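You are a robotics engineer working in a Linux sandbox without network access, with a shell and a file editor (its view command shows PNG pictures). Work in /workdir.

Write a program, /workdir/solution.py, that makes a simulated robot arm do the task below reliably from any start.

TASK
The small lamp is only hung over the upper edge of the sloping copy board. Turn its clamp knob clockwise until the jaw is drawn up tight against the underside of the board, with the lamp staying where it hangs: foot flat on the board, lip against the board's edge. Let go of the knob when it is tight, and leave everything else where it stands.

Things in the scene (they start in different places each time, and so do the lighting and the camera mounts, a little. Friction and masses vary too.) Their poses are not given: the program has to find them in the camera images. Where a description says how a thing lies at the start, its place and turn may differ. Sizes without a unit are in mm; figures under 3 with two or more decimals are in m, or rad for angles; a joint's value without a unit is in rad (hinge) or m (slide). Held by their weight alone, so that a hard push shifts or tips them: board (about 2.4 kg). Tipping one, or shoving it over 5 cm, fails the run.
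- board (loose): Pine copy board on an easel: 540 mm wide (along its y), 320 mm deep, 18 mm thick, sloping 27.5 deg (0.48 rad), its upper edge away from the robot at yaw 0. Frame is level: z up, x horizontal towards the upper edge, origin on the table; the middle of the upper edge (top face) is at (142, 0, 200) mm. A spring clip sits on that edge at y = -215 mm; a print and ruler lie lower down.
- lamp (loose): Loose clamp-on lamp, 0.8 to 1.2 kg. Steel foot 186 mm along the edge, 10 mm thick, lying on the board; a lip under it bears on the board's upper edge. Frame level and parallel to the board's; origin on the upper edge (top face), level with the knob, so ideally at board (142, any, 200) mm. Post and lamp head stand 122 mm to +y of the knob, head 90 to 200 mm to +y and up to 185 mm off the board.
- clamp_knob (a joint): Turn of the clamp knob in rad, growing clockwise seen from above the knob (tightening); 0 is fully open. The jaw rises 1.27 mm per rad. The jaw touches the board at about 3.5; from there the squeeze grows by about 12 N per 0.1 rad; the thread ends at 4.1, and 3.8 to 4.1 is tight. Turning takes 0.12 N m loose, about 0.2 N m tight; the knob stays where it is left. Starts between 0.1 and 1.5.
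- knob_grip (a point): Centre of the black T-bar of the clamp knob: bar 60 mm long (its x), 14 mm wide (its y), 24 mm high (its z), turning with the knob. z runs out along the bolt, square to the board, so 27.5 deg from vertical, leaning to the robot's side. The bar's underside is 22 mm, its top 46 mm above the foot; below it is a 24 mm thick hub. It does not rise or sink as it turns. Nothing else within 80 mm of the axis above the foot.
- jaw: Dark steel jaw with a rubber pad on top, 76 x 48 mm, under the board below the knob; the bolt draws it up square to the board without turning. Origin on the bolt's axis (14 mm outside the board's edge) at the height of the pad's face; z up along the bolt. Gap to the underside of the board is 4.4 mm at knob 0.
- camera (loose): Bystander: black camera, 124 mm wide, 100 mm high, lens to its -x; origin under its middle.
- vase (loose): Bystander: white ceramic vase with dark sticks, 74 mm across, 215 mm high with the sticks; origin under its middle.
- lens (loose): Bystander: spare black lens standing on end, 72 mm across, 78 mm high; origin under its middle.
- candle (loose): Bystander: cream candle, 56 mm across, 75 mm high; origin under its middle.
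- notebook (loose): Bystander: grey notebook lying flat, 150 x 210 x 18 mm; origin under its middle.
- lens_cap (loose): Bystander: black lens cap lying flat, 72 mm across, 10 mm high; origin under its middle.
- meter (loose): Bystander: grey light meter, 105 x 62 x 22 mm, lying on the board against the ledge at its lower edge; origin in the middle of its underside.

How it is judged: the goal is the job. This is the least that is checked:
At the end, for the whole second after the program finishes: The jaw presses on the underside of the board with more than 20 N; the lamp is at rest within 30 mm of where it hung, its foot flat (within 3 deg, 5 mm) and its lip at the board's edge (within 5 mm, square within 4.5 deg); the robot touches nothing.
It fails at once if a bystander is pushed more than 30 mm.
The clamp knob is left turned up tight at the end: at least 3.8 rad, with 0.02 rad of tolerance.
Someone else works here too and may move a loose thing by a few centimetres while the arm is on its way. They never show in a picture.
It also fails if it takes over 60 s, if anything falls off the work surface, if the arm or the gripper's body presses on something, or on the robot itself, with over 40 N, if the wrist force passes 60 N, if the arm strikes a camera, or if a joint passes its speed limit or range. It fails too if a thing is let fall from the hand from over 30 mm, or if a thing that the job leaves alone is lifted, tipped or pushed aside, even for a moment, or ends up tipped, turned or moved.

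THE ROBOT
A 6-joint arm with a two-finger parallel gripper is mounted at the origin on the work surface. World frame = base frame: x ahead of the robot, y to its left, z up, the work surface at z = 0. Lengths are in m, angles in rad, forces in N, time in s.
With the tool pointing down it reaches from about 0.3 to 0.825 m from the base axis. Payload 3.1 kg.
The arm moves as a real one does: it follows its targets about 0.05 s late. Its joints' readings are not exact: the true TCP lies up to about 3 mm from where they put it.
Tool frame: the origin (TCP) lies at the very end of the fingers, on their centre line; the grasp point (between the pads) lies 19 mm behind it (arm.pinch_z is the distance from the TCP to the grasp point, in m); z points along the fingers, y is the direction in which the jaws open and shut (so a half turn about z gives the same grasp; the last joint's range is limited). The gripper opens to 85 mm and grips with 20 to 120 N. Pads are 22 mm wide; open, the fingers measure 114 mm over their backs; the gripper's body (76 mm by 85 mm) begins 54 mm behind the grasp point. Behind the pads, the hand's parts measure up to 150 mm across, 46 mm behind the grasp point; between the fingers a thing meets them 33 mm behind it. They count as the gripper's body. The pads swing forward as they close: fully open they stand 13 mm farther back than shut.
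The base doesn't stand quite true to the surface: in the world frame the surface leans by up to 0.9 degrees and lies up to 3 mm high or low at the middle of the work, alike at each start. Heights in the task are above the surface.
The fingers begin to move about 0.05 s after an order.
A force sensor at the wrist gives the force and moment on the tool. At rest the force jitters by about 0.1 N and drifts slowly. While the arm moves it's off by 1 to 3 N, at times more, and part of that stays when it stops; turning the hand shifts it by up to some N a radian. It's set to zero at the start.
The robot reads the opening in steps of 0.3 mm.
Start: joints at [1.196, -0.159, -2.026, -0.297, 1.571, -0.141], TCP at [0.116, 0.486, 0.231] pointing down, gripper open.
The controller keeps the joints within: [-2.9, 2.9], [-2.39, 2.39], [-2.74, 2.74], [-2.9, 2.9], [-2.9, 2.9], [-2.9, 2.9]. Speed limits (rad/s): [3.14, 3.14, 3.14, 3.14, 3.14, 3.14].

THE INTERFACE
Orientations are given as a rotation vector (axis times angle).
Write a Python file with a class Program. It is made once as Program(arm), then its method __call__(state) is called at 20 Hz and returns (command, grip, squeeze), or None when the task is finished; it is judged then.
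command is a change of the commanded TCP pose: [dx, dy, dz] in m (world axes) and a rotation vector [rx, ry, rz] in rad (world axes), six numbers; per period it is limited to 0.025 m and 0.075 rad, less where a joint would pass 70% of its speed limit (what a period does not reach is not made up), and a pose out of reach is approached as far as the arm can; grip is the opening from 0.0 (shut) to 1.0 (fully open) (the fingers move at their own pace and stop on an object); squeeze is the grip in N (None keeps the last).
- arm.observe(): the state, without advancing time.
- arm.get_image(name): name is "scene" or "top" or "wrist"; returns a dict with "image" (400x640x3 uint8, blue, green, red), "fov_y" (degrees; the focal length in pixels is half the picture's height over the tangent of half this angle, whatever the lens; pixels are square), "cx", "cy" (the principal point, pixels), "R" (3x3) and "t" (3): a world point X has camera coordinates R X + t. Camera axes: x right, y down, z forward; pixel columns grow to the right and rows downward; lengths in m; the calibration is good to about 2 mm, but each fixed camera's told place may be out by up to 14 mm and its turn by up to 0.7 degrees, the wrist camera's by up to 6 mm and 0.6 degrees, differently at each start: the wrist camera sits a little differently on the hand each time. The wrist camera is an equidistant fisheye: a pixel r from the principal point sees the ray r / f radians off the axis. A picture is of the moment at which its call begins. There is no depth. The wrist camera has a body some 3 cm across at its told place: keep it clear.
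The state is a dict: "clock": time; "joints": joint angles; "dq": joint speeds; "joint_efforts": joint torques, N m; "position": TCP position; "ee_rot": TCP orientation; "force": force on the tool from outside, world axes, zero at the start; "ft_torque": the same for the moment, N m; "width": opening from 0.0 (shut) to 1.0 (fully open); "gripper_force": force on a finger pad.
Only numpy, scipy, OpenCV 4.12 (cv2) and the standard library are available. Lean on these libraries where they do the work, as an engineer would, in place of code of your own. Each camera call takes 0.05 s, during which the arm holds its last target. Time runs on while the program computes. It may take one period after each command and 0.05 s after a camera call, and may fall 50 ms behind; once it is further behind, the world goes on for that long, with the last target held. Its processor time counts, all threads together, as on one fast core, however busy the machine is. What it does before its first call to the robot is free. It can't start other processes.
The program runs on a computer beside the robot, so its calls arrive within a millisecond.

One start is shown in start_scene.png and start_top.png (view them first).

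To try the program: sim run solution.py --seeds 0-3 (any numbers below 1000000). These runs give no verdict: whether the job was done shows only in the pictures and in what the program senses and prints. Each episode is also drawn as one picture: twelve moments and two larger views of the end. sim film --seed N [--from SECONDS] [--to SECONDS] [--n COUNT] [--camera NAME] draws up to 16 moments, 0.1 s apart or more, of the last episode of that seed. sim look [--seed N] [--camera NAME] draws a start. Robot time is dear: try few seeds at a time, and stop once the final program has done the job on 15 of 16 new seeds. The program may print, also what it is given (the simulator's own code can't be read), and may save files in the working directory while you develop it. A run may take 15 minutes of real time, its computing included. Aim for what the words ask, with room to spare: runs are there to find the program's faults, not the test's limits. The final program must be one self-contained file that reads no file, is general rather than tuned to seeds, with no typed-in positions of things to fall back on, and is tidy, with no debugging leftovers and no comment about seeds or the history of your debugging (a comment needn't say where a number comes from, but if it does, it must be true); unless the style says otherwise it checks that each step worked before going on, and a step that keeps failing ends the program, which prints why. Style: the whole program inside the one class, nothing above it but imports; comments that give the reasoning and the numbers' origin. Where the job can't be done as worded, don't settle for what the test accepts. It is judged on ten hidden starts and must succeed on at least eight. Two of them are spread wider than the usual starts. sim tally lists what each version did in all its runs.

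```bash
cd /workdir; ls -la; sim --help; nproc; python3 -c "import cv2,scipy;print(cv2.__version__,scipy.__version__)"
```

View /workdir/start_scene.png

View /workdir/start_top.png

```text
total 664
drwxr-xr-x  3 agent agent   4096 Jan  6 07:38 .
drwxr-xr-x 23 root  root    4096 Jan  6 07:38 ..
drwxr-xr-x  2 agent agent   4096 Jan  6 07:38 pics
-rw-r--r--  1 agent agent 351687 Jan  1  1970 start_scene.png
-rw-r--r--  1 agent agent 314297 Jan  1  1970 start_top.png
usage: sim [-h] {run,look,film,tally} ...

positional arguments:
  {run,look,film,tally}

options:
  -h, --help            show this help message and exit
4
4.12.0 1.16.1
```

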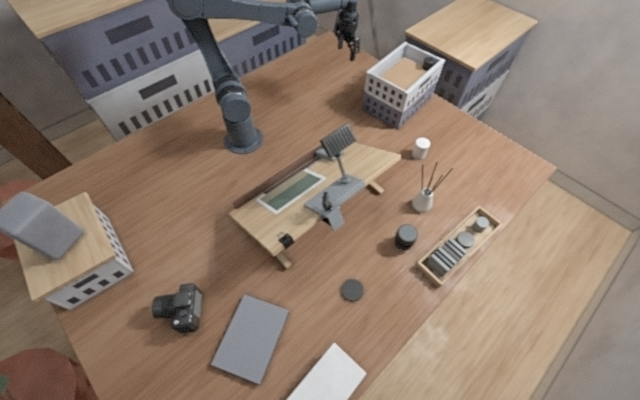

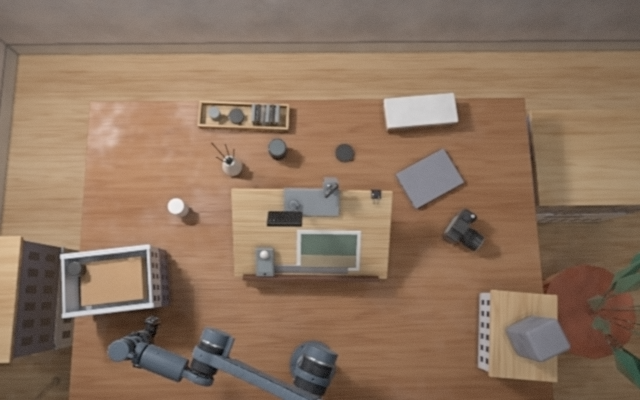

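```bash
cd /workdir; for c in run look film tally; do sim $c --help; done; ls pics; sim look --seed 1; sim look --seed 1 --camera wrist; sim look --seed 2 --camera top; ls pics
```

```text
usage: sim run [-h] [--seeds SEEDS] [--film] program

positional arguments:
  program

options:
  -h, --help     show this help message and exit
  --seeds SEEDS
  --film
usage: sim look [-h] [--seed SEED] [--camera CAMERA]

options:
  -h, --help       show this help message and exit
  --seed SEED
  --camera CAMERA
usage: sim film [-h] [--seed SEED] [--from START] [--to STOP] [--n N]
                [--camera CAMERA]

options:
  -h, --help       show this help message and exit
  --seed SEED
  --from START
  --to STOP
  --n N
  --camera CAMERA
usage: sim tally [-h] [program]

positional arguments:
  program

options:
  -h, --help  show this help message and exit
picture: /workdir/pics/look_1.png
picture: /workdir/pics/look_2.png
picture: /workdir/pics/look_3.png
look_1.png
look_2.png
look_3.png
```

View /workdir/pics/look_1.png

View /workdir/pics/look_2.png

View /workdir/pics/look_3.png

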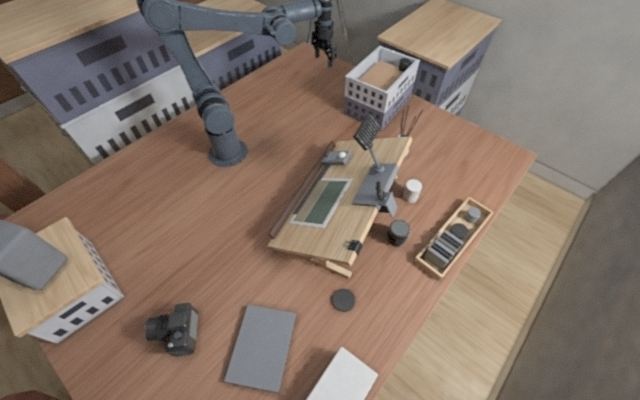

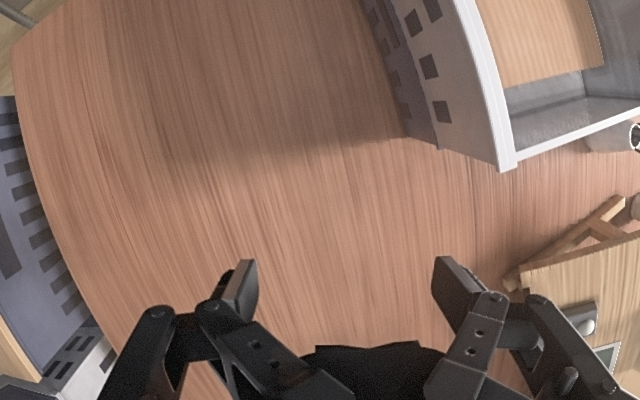

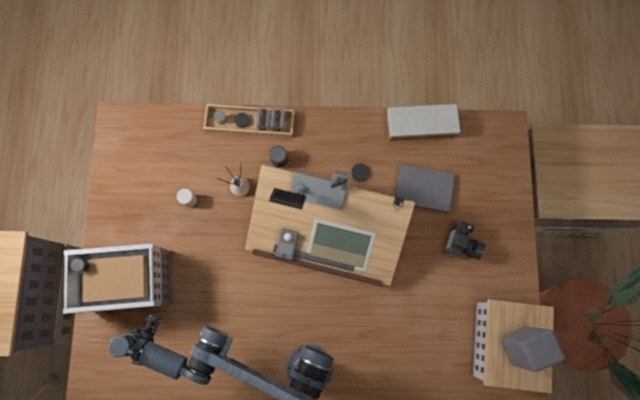

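```bash
cd /workdir; mkdir -p d; cat > probe0.py <<'E'
import numpy as np, pickle, time, os
class Program:
    def __init__(s, arm): s.arm=arm
    def __call__(s, st):
        d={n:s.arm.get_image(n) for n in ("scene","top","wrist")}
        d['st']=st
        print(st, s.arm.pinch_z, [a for a in dir(s.arm) if a[0]!='_'])
        for n in ("scene","top","wrist"):
            c=d[n]; print(n,c['fov_y'],c['cx'],c['cy'],-np.array(c['R']).T@c['t'],np.round(c['R'],3))
        pickle.dump(d,open('d/p0_%d.pkl'%(time.time()*1000),'wb'))
E
time sim run probe0.py --seeds 0-7; ls d pics
```

```text
seed 0: ran (1.45 s)
  peaks (forces smoothed over 0.04 s; joint_speed as a share of its limit): {'wrist_N': 0.06, 'joint_speed': 0.0}
  printed:
    {'clock': 0.0, 'joints': array([ 1.1979836 , -0.1584964 , -2.03290308, -0.28941098,  1.5733015 ,
           -0.14102963]), 'dq': array([ 0.00081379, -0.00120755, -0.00106789, -0.0003292 , -0.00047558,
            0.00010277]), 'joint_efforts': array([-7.88575552e-02, -2.38056943e+01,  1.82286698e+01, -4.45645501e+00,
           -7.79603484e-03,  9.01925271e-03]), 'position': array([0.11284472, 0.48310798, 0.22607153]), 'ee_rot': array([ 2.45945406,  1.94650283, -0.02121168]), 'force': array([0., 0., 0.]), 'ft_torque': array([-8.17357953e-05, -1.15004875e-03,  6.95676450e-04]), 'gripper_force': 0.0, 'width': 0.9983606557377049} 0.0187 ['PlanningError', 'get_image', 'observe', 'pinch_z']
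    scene 62.68159336380184 325.0510661840678 201.5892436711064 [ 0.94553215 -0.46007164  1.05062967] [[ 0.742  0.67   0.002]
     [ 0.556 -0.615 -0.559]
     [-0.373  0.416 -0.829]]
    top 44.93266659155238 319.95378170146824 206.37910391198517 [ 0.26455002 -0.03722396  1.78875582] [[-0.013 -1.    -0.007]
     [-0.983  0.014 -0.181]
     [ 0.181  0.004 -0.983]]
    wrist 65.70646984690485 315.71731397822197 203.74225742923875 [0.11147778 0.55791427 0.36775143] [[ 0.973 -0.229 -0.004]
     [-0.218 -0.932  0.289]
     [-0.07  -0.28  -0.957]]
seed 1: ran (1.45 s)
  peaks (forces smoothed over 0.04 s; joint_speed as a share of its limit): {'wrist_N': 0.06, 'joint_speed': 0.0}
  printed:
    {'clock': 0.0, 'joints': array([ 1.19799719, -0.15848395, -2.03292203, -0.28942451,  1.57330534,
           -0.14099369]), 'dq': array([ 8.70624622e-05, -6.95254271e-04, -9.12895206e-04,  6.44413324e-05,
            1.54668431e-03,  1.01973568e-03]), 'joint_efforts': array([-7.40103063e-02, -2.38350056e+01,  1.82397329e+01, -4.45313548e+00,
            1.69044665e-02,  2.08936867e-02]), 'position': array([0.11283609, 0.48310668, 0.22605787]), 'ee_rot': array([ 2.45947099,  1.94647143, -0.02123869]), 'force': array([0., 0., 0.]), 'ft_torque': array([0.01332972, 0.00888597, 0.00502278]), 'gripper_force': 0.0, 'width': 0.9983606557377049} 0.0187 ['PlanningError', 'get_image', 'observe', 'pinch_z']
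    scene 62.68159336380184 325.0510661840678 201.5892436711064 [ 0.95152059 -0.47884848  1.00443493] [[ 0.756  0.654  0.009]
     [ 0.535 -0.609 -0.586]
     [-0.378  0.448 -0.811]]
    top 44.93266659155238 319.95378170146824 206.37910391198517 [ 0.2372353  -0.02372806  1.80370915] [[-0.02  -1.    -0.018]
     [-0.982  0.023 -0.187]
     [ 0.187  0.014 -0.982]]
    wrist 65.70646984690485 315.71731397822197 203.74225742923875 [0.11147767 0.55791443 0.36775414] [[ 0.973 -0.229 -0.004]
     [-0.218 -0.932  0.289]
     [-0.07  -0.28  -0.957]]
seed 2: ran (1.45 s)
  peaks (forces smoothed over 0.04 s; joint_speed as a share of its limit): {'wrist_N': 0.06, 'joint_speed': 0.0}
  printed:
    {'clock': 0.0, 'joints': array([ 1.19801547, -0.15848348, -2.03291329, -0.28941225,  1.57329056,
           -0.14098279]), 'dq': array([-4.39897550e-05, -1.35138971e-03,  6.52804958e-04,  4.87350112e-04,
            1.03747000e-03, -6.69969443e-04]), 'joint_efforts': array([-7.87772554e-02, -2.38547090e+01,  1.82277963e+01, -4.45690062e+00,
           -5.76779232e-03, -1.60231733e-02]), 'position': array([0.11283049, 0.48310758, 0.22605988]), 'ee_rot': array([ 2.459452  ,  1.94647137, -0.02123218]), 'force': array([0., 0., 0.]), 'ft_torque': array([-0.00020463,  0.00193652,  0.00146031]), 'gripper_force': 0.0, 'width': 0.9983606557377049} 0.0187 ['PlanningError', 'get_image', 'observe', 'pinch_z']
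    scene 62.68159336380184 325.0510661840678 201.5892436711064 [ 0.96214907 -0.4473246   1.0284535 ] [[ 0.735  0.678 -0.008]
     [ 0.561 -0.615 -0.555]
     [-0.381  0.403 -0.832]]
    top 44.93266659155238 319.95378170146824 206.37910391198517 [ 0.25575993 -0.01069126  1.81793513] [[ 0.013 -1.     0.011]
     [-0.982 -0.015 -0.188]
     [ 0.188 -0.009 -0.982]]
    wrist 65.70646984690485 315.71731397822197 203.74225742923875 [0.11147221 0.55791278 0.36775513] [[ 0.973 -0.229 -0.004]
     [-0.218 -0.932  0.289]
     [-0.07  -0.28  -0.957]]
seed 3: ran (1.45 s)
  peaks (forces smoothed over 0.04 s; joint_speed as a share of its limit): {'wrist_N': 0.06, 'joint_speed': 0.0}
  printed:
    {'clock': 0.0, 'joints': array([ 1.1980023 , -0.15848593, -2.03292686, -0.2894138 ,  1.57332363,
           -0.14100085]), 'dq': array([-2.17058694e-04, -3.55431111e-04,  9.95236582e-05,  6.96544623e-04,
            1.93083878e-04, -4.23178811e-04]), 'joint_efforts': array([-9.74856634e-02, -2.38878126e+01,  1.82227605e+01, -4.43182317e+00,
            4.78017462e-03, -3.12731108e-03]), 'position': array([0.11282814, 0.48310493, 0.22605403]), 'ee_rot': array([ 2.45946605,  1.94649176, -0.02127159]), 'force': array([0., 0., 0.]), 'ft_torque': array([-0.01049375,  0.00164361,  0.00799965]), 'gripper_force': 0.0, 'width': 0.9983606557377049} 0.0187 ['PlanningError', 'get_image', 'observe', 'pinch_z']
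    scene 62.68159336380184 325.0510661840678 201.5892436711064 [ 0.96398637 -0.46097033  1.03020817] [[ 0.735  0.678 -0.004]
     [ 0.563 -0.613 -0.554]
     [-0.378  0.405 -0.832]]
    top 44.93266659155238 319.95378170146824 206.37910391198517 [ 0.26785378 -0.02698585  1.81698197] [[ 0.023 -1.    -0.004]
     [-0.986 -0.022 -0.163]
     [ 0.163  0.008 -0.987]]
    wrist 65.70646984690485 315.71731397822197 203.74225742923875 [0.11147585 0.55791381 0.36775344] [[ 0.973 -0.229 -0.004]
     [-0.218 -0.932  0.289]
     [-0.07  -0.28  -0.957]]
seed 4: ran (1.45 s)
  peaks (forces smoothed over 0.04 s; joint_speed as a share of its limit): {'wrist_N': 0.06, 'joint_speed': 0.0}
  printed:
    {'clock': 0.0, 'joints': array([ 1.19800039, -0.15848338, -2.03291713, -0.2894029 ,  1.57330818,
           -0.14100177]), 'dq': array([ 1.73418231e-04, -6.31653905e-04, -3.14402308e-04, -3.60913729e-04,
           -8.43556607e-05,  3.52752951e-04]), 'joint_efforts': array([-8.26754728e-02, -2.38720522e+01,  1.82226604e+01, -4.44803641e+00,
           -2.57580307e-02, -1.21536777e-02]), 'position': array([0.11283268, 0.4831041 , 0.22605584]), 'ee_rot': array([ 2.45945502,  1.94648128, -0.02126431]), 'force': array([0., 0., 0.]), 'ft_torque': array([ 0.00186151, -0.00348164,  0.01629237]), 'gripper_force': 0.0, 'width': 0.9983606557377049} 0.0187 ['PlanningError', 'get_image', 'observe', 'pinch_z']
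    scene 62.68159336380184 325.0510661840678 201.5892436711064 [ 0.96074077 -0.43835505  1.0368635 ] [[ 0.725  0.689 -0.01 ]
     [ 0.559 -0.596 -0.577]
     [-0.404  0.413 -0.816]]
    top 44.93266659155238 319.95378170146824 206.37910391198517 [ 0.23993101 -0.03799141  1.80349311] [[ 0.006 -1.    -0.016]
     [-0.982 -0.003 -0.187]
     [ 0.187  0.017 -0.982]]
    wrist 65.70646984690485 315.71731397822197 203.74225742923875 [0.1114796  0.55791505 0.36775449] [[ 0.973 -0.229 -0.004]
     [-0.218 -0.932  0.289]
     [-0.07  -0.28  -0.957]]
seed 5: ran (1.45 s)
  peaks (forces smoothed over 0.04 s; joint_speed as a share of its limit): {'wrist_N': 0.06, 'joint_speed': 0.0}
  printed:
    {'clock': 0.0, 'joints': array([ 1.19800332, -0.15849778, -2.03292066, -0.28943452,  1.57331076,
           -0.14101885]), 'dq': array([ 5.73838453e-04,  2.28598279e-04, -5.27832375e-04, -8.29794445e-04,
            7.24582377e-04,  8.62468213e-05]), 'joint_efforts': array([-8.04644755e-02, -2.39130199e+01,  1.82002717e+01, -4.43773389e+00,
           -3.17573621e-02,  1.04847277e-02]), 'position': array([0.11283302, 0.48311056, 0.22606745]), 'ee_rot': array([ 2.45945443,  1.9465209 , -0.02120902]), 'force': array([0., 0., 0.]), 'ft_torque': array([-0.01567963, -0.0055147 , -0.00133769]), 'gripper_force': 0.0, 'width': 0.9983606557377049} 0.0187 ['PlanningError', 'get_image', 'observe', 'pinch_z']
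    scene 62.68159336380184 325.0510661840678 201.5892436711064 [ 0.95558044 -0.4671055   1.03307067] [[ 0.745  0.668  0.006]
     [ 0.555 -0.614 -0.561]
     [-0.37   0.421 -0.828]]
    top 44.93266659155238 319.95378170146824 206.37910391198517 [ 0.25128426 -0.01443024  1.793604  ] [[-0.021 -1.     0.004]
     [-0.983  0.02  -0.18 ]
     [ 0.18  -0.008 -0.984]]
    wrist 65.70646984690485 315.71731397822197 203.74225742923875 [0.11147205 0.55791262 0.36775355] [[ 0.973 -0.229 -0.004]
     [-0.218 -0.932  0.289]
     [-0.07  -0.28  -0.957]]
seed 6: ran (1.45 s)
  peaks (forces smoothed over 0.04 s; joint_speed as a share of its limit): {'wrist_N': 0.06, 'joint_speed': 0.0}
  printed:
    {'clock': 0.0, 'joints': array([ 1.19798238, -0.15850002, -2.03292115, -0.28941962,  1.57328604,
           -0.14098513]), 'dq': array([-2.79843130e-04,  2.55546429e-05,  6.19358617e-05, -4.43891450e-04,
            6.40144644e-05,  4.31155078e-04]), 'joint_efforts': array([-8.96261690e-02, -2.38744115e+01,  1.82263173e+01, -4.42708918e+00,
            1.56244999e-02,  1.00733875e-02]), 'position': array([0.11284716, 0.4831027 , 0.22606523]), 'ee_rot': array([ 2.45948548,  1.94643648, -0.02120705]), 'force': array([0., 0., 0.]), 'ft_torque': array([ 0.00193936, -0.01049306,  0.00723535]), 'gripper_force': 0.0, 'width': 0.9983606557377049} 0.0187 ['PlanningError', 'get_image', 'observe', 'pinch_z']
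    scene 62.68159336380184 325.0510661840678 201.5892436711064 [ 0.94902802 -0.45907679  1.04201984] [[ 0.748  0.664  0.006]
     [ 0.551 -0.615 -0.565]
     [-0.371  0.426 -0.825]]
    top 44.93266659155238 319.95378170146824 206.37910391198517 [ 0.27495943 -0.03848302  1.80144266] [[ 0.016 -1.     0.002]
     [-0.985 -0.016 -0.174]
     [ 0.174  0.001 -0.985]]
    wrist 65.70646984690485 315.71731397822197 203.74225742923875 [0.11147744 0.55791436 0.36775418] [[ 0.973 -0.229 -0.004]
     [-0.218 -0.932  0.289]
     [-0.07  -0.28  -0.957]]
seed 7: ran (1.45 s)
  peaks (forces smoothed over 0.04 s; joint_speed as a share of its limit): {'wrist_N': 0.06, 'joint_speed': 0.0}
  printed:
    {'clock': 0.0, 'joints': array([ 1.19798736, -0.15848291, -2.03292404, -0.28943973,  1.57330829,
           -0.14101445]), 'dq': array([-1.30791569e-04, -8.40810922e-04,  4.00417349e-05,  2.02822311e-04,
            1.27209610e-03, -5.04696506e-04]), 'joint_efforts': array([-8.32558835e-02, -2.38492098e+01,  1.82081998e+01, -4.40577202e+00,
           -2.28952688e-02, -3.10073668e-02]), 'position': array([0.11284125, 0.4831085 , 0.22605937]), 'ee_rot': array([ 2.4594674 ,  1.94649043, -0.02122472]), 'force': array([0., 0., 0.]), 'ft_torque': array([ 0.01236528, -0.00431001, -0.01141691]), 'gripper_force': 0.0, 'width': 0.9983606557377049} 0.0187 ['PlanningError', 'get_image', 'observe', 'pinch_z']
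    scene 62.68159336380184 325.0510661840678 201.5892436711064 [ 0.93738614 -0.47036083  1.00653991] [[ 0.775  0.631 -0.019]
     [ 0.511 -0.645 -0.568]
     [-0.371  0.431 -0.823]]
    top 44.93266659155238 319.95378170146824 206.37910391198517 [ 0.23193995 -0.03729238  1.78973844] [[ 0.033 -0.999 -0.012]
     [-0.98  -0.03  -0.199]
     [ 0.198  0.019 -0.98 ]]
    wrist 65.70646984690485 315.71731397822197 203.74225742923875 [0.11147991 0.55791538 0.36775805] [[ 0.973 -0.229 -0.004]
     [-0.218 -0.932  0.289]
     [-0.07  -0.28  -0.957]]
8 run
d:
p0_1799221124739.pkl
p0_1799221124989.pkl
p0_1799221125944.pkl
p0_1799221125962.pkl
p0_1799221129405.pkl
p0_1799221130120.pkl
p0_1799221130792.pkl
p0_1799221131080.pkl

pics:
look_1.png
look_2.png
look_3.png

real	0m10.547s
user	0m0.043s
sys	0m0.000s
```

```bash
cd /workdir; cat > m0.py <<'E'
import pickle,glob,cv2,numpy as np
from scipy.spatial.transform import Rotation as Ro
T=[]
for f in sorted(glob.glob('d/p0_*')):
    d=pickle.load(open(f,'rb'))
    T.append(cv2.resize(d['top']['image'][130:310,200:440],None,fx=2,fy=2,interpolation=cv2.INTER_CUBIC))
st=d['st'];R=Ro.from_rotvec(st['ee_rot']).as_matrix();c=d['wrist']
print(R.T@(-c['R'].T@c['t']-st['position']), np.round(c['R']@R,4))
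cv2.imwrite('pics/m.png',np.vstack([np.hstack(T[:4]),np.hstack(T[4:])]))
cv2.imwrite('pics/m2.png',np.hstack([cv2.resize(d['top']['image'][130:310,200:440],None,fx=4,fy=4,interpolation=cv2.INTER_CUBIC),cv2.resize(d['scene']['image'][100:280,210:450],None,fx=4,fy=4,interpolation=cv2.INTER_CUBIC)]))
E
python3 m0.py
```

View /workdir/pics/m.png

View /workdir/pics/m2.png

```text
[ 0.07054589 -0.019157   -0.14258579] [[ 3.000e-04  1.000e+00 -1.000e-04]
 [-9.612e-01  3.000e-04 -2.757e-01]
 [-2.757e-01  2.000e-04  9.612e-01]]
```

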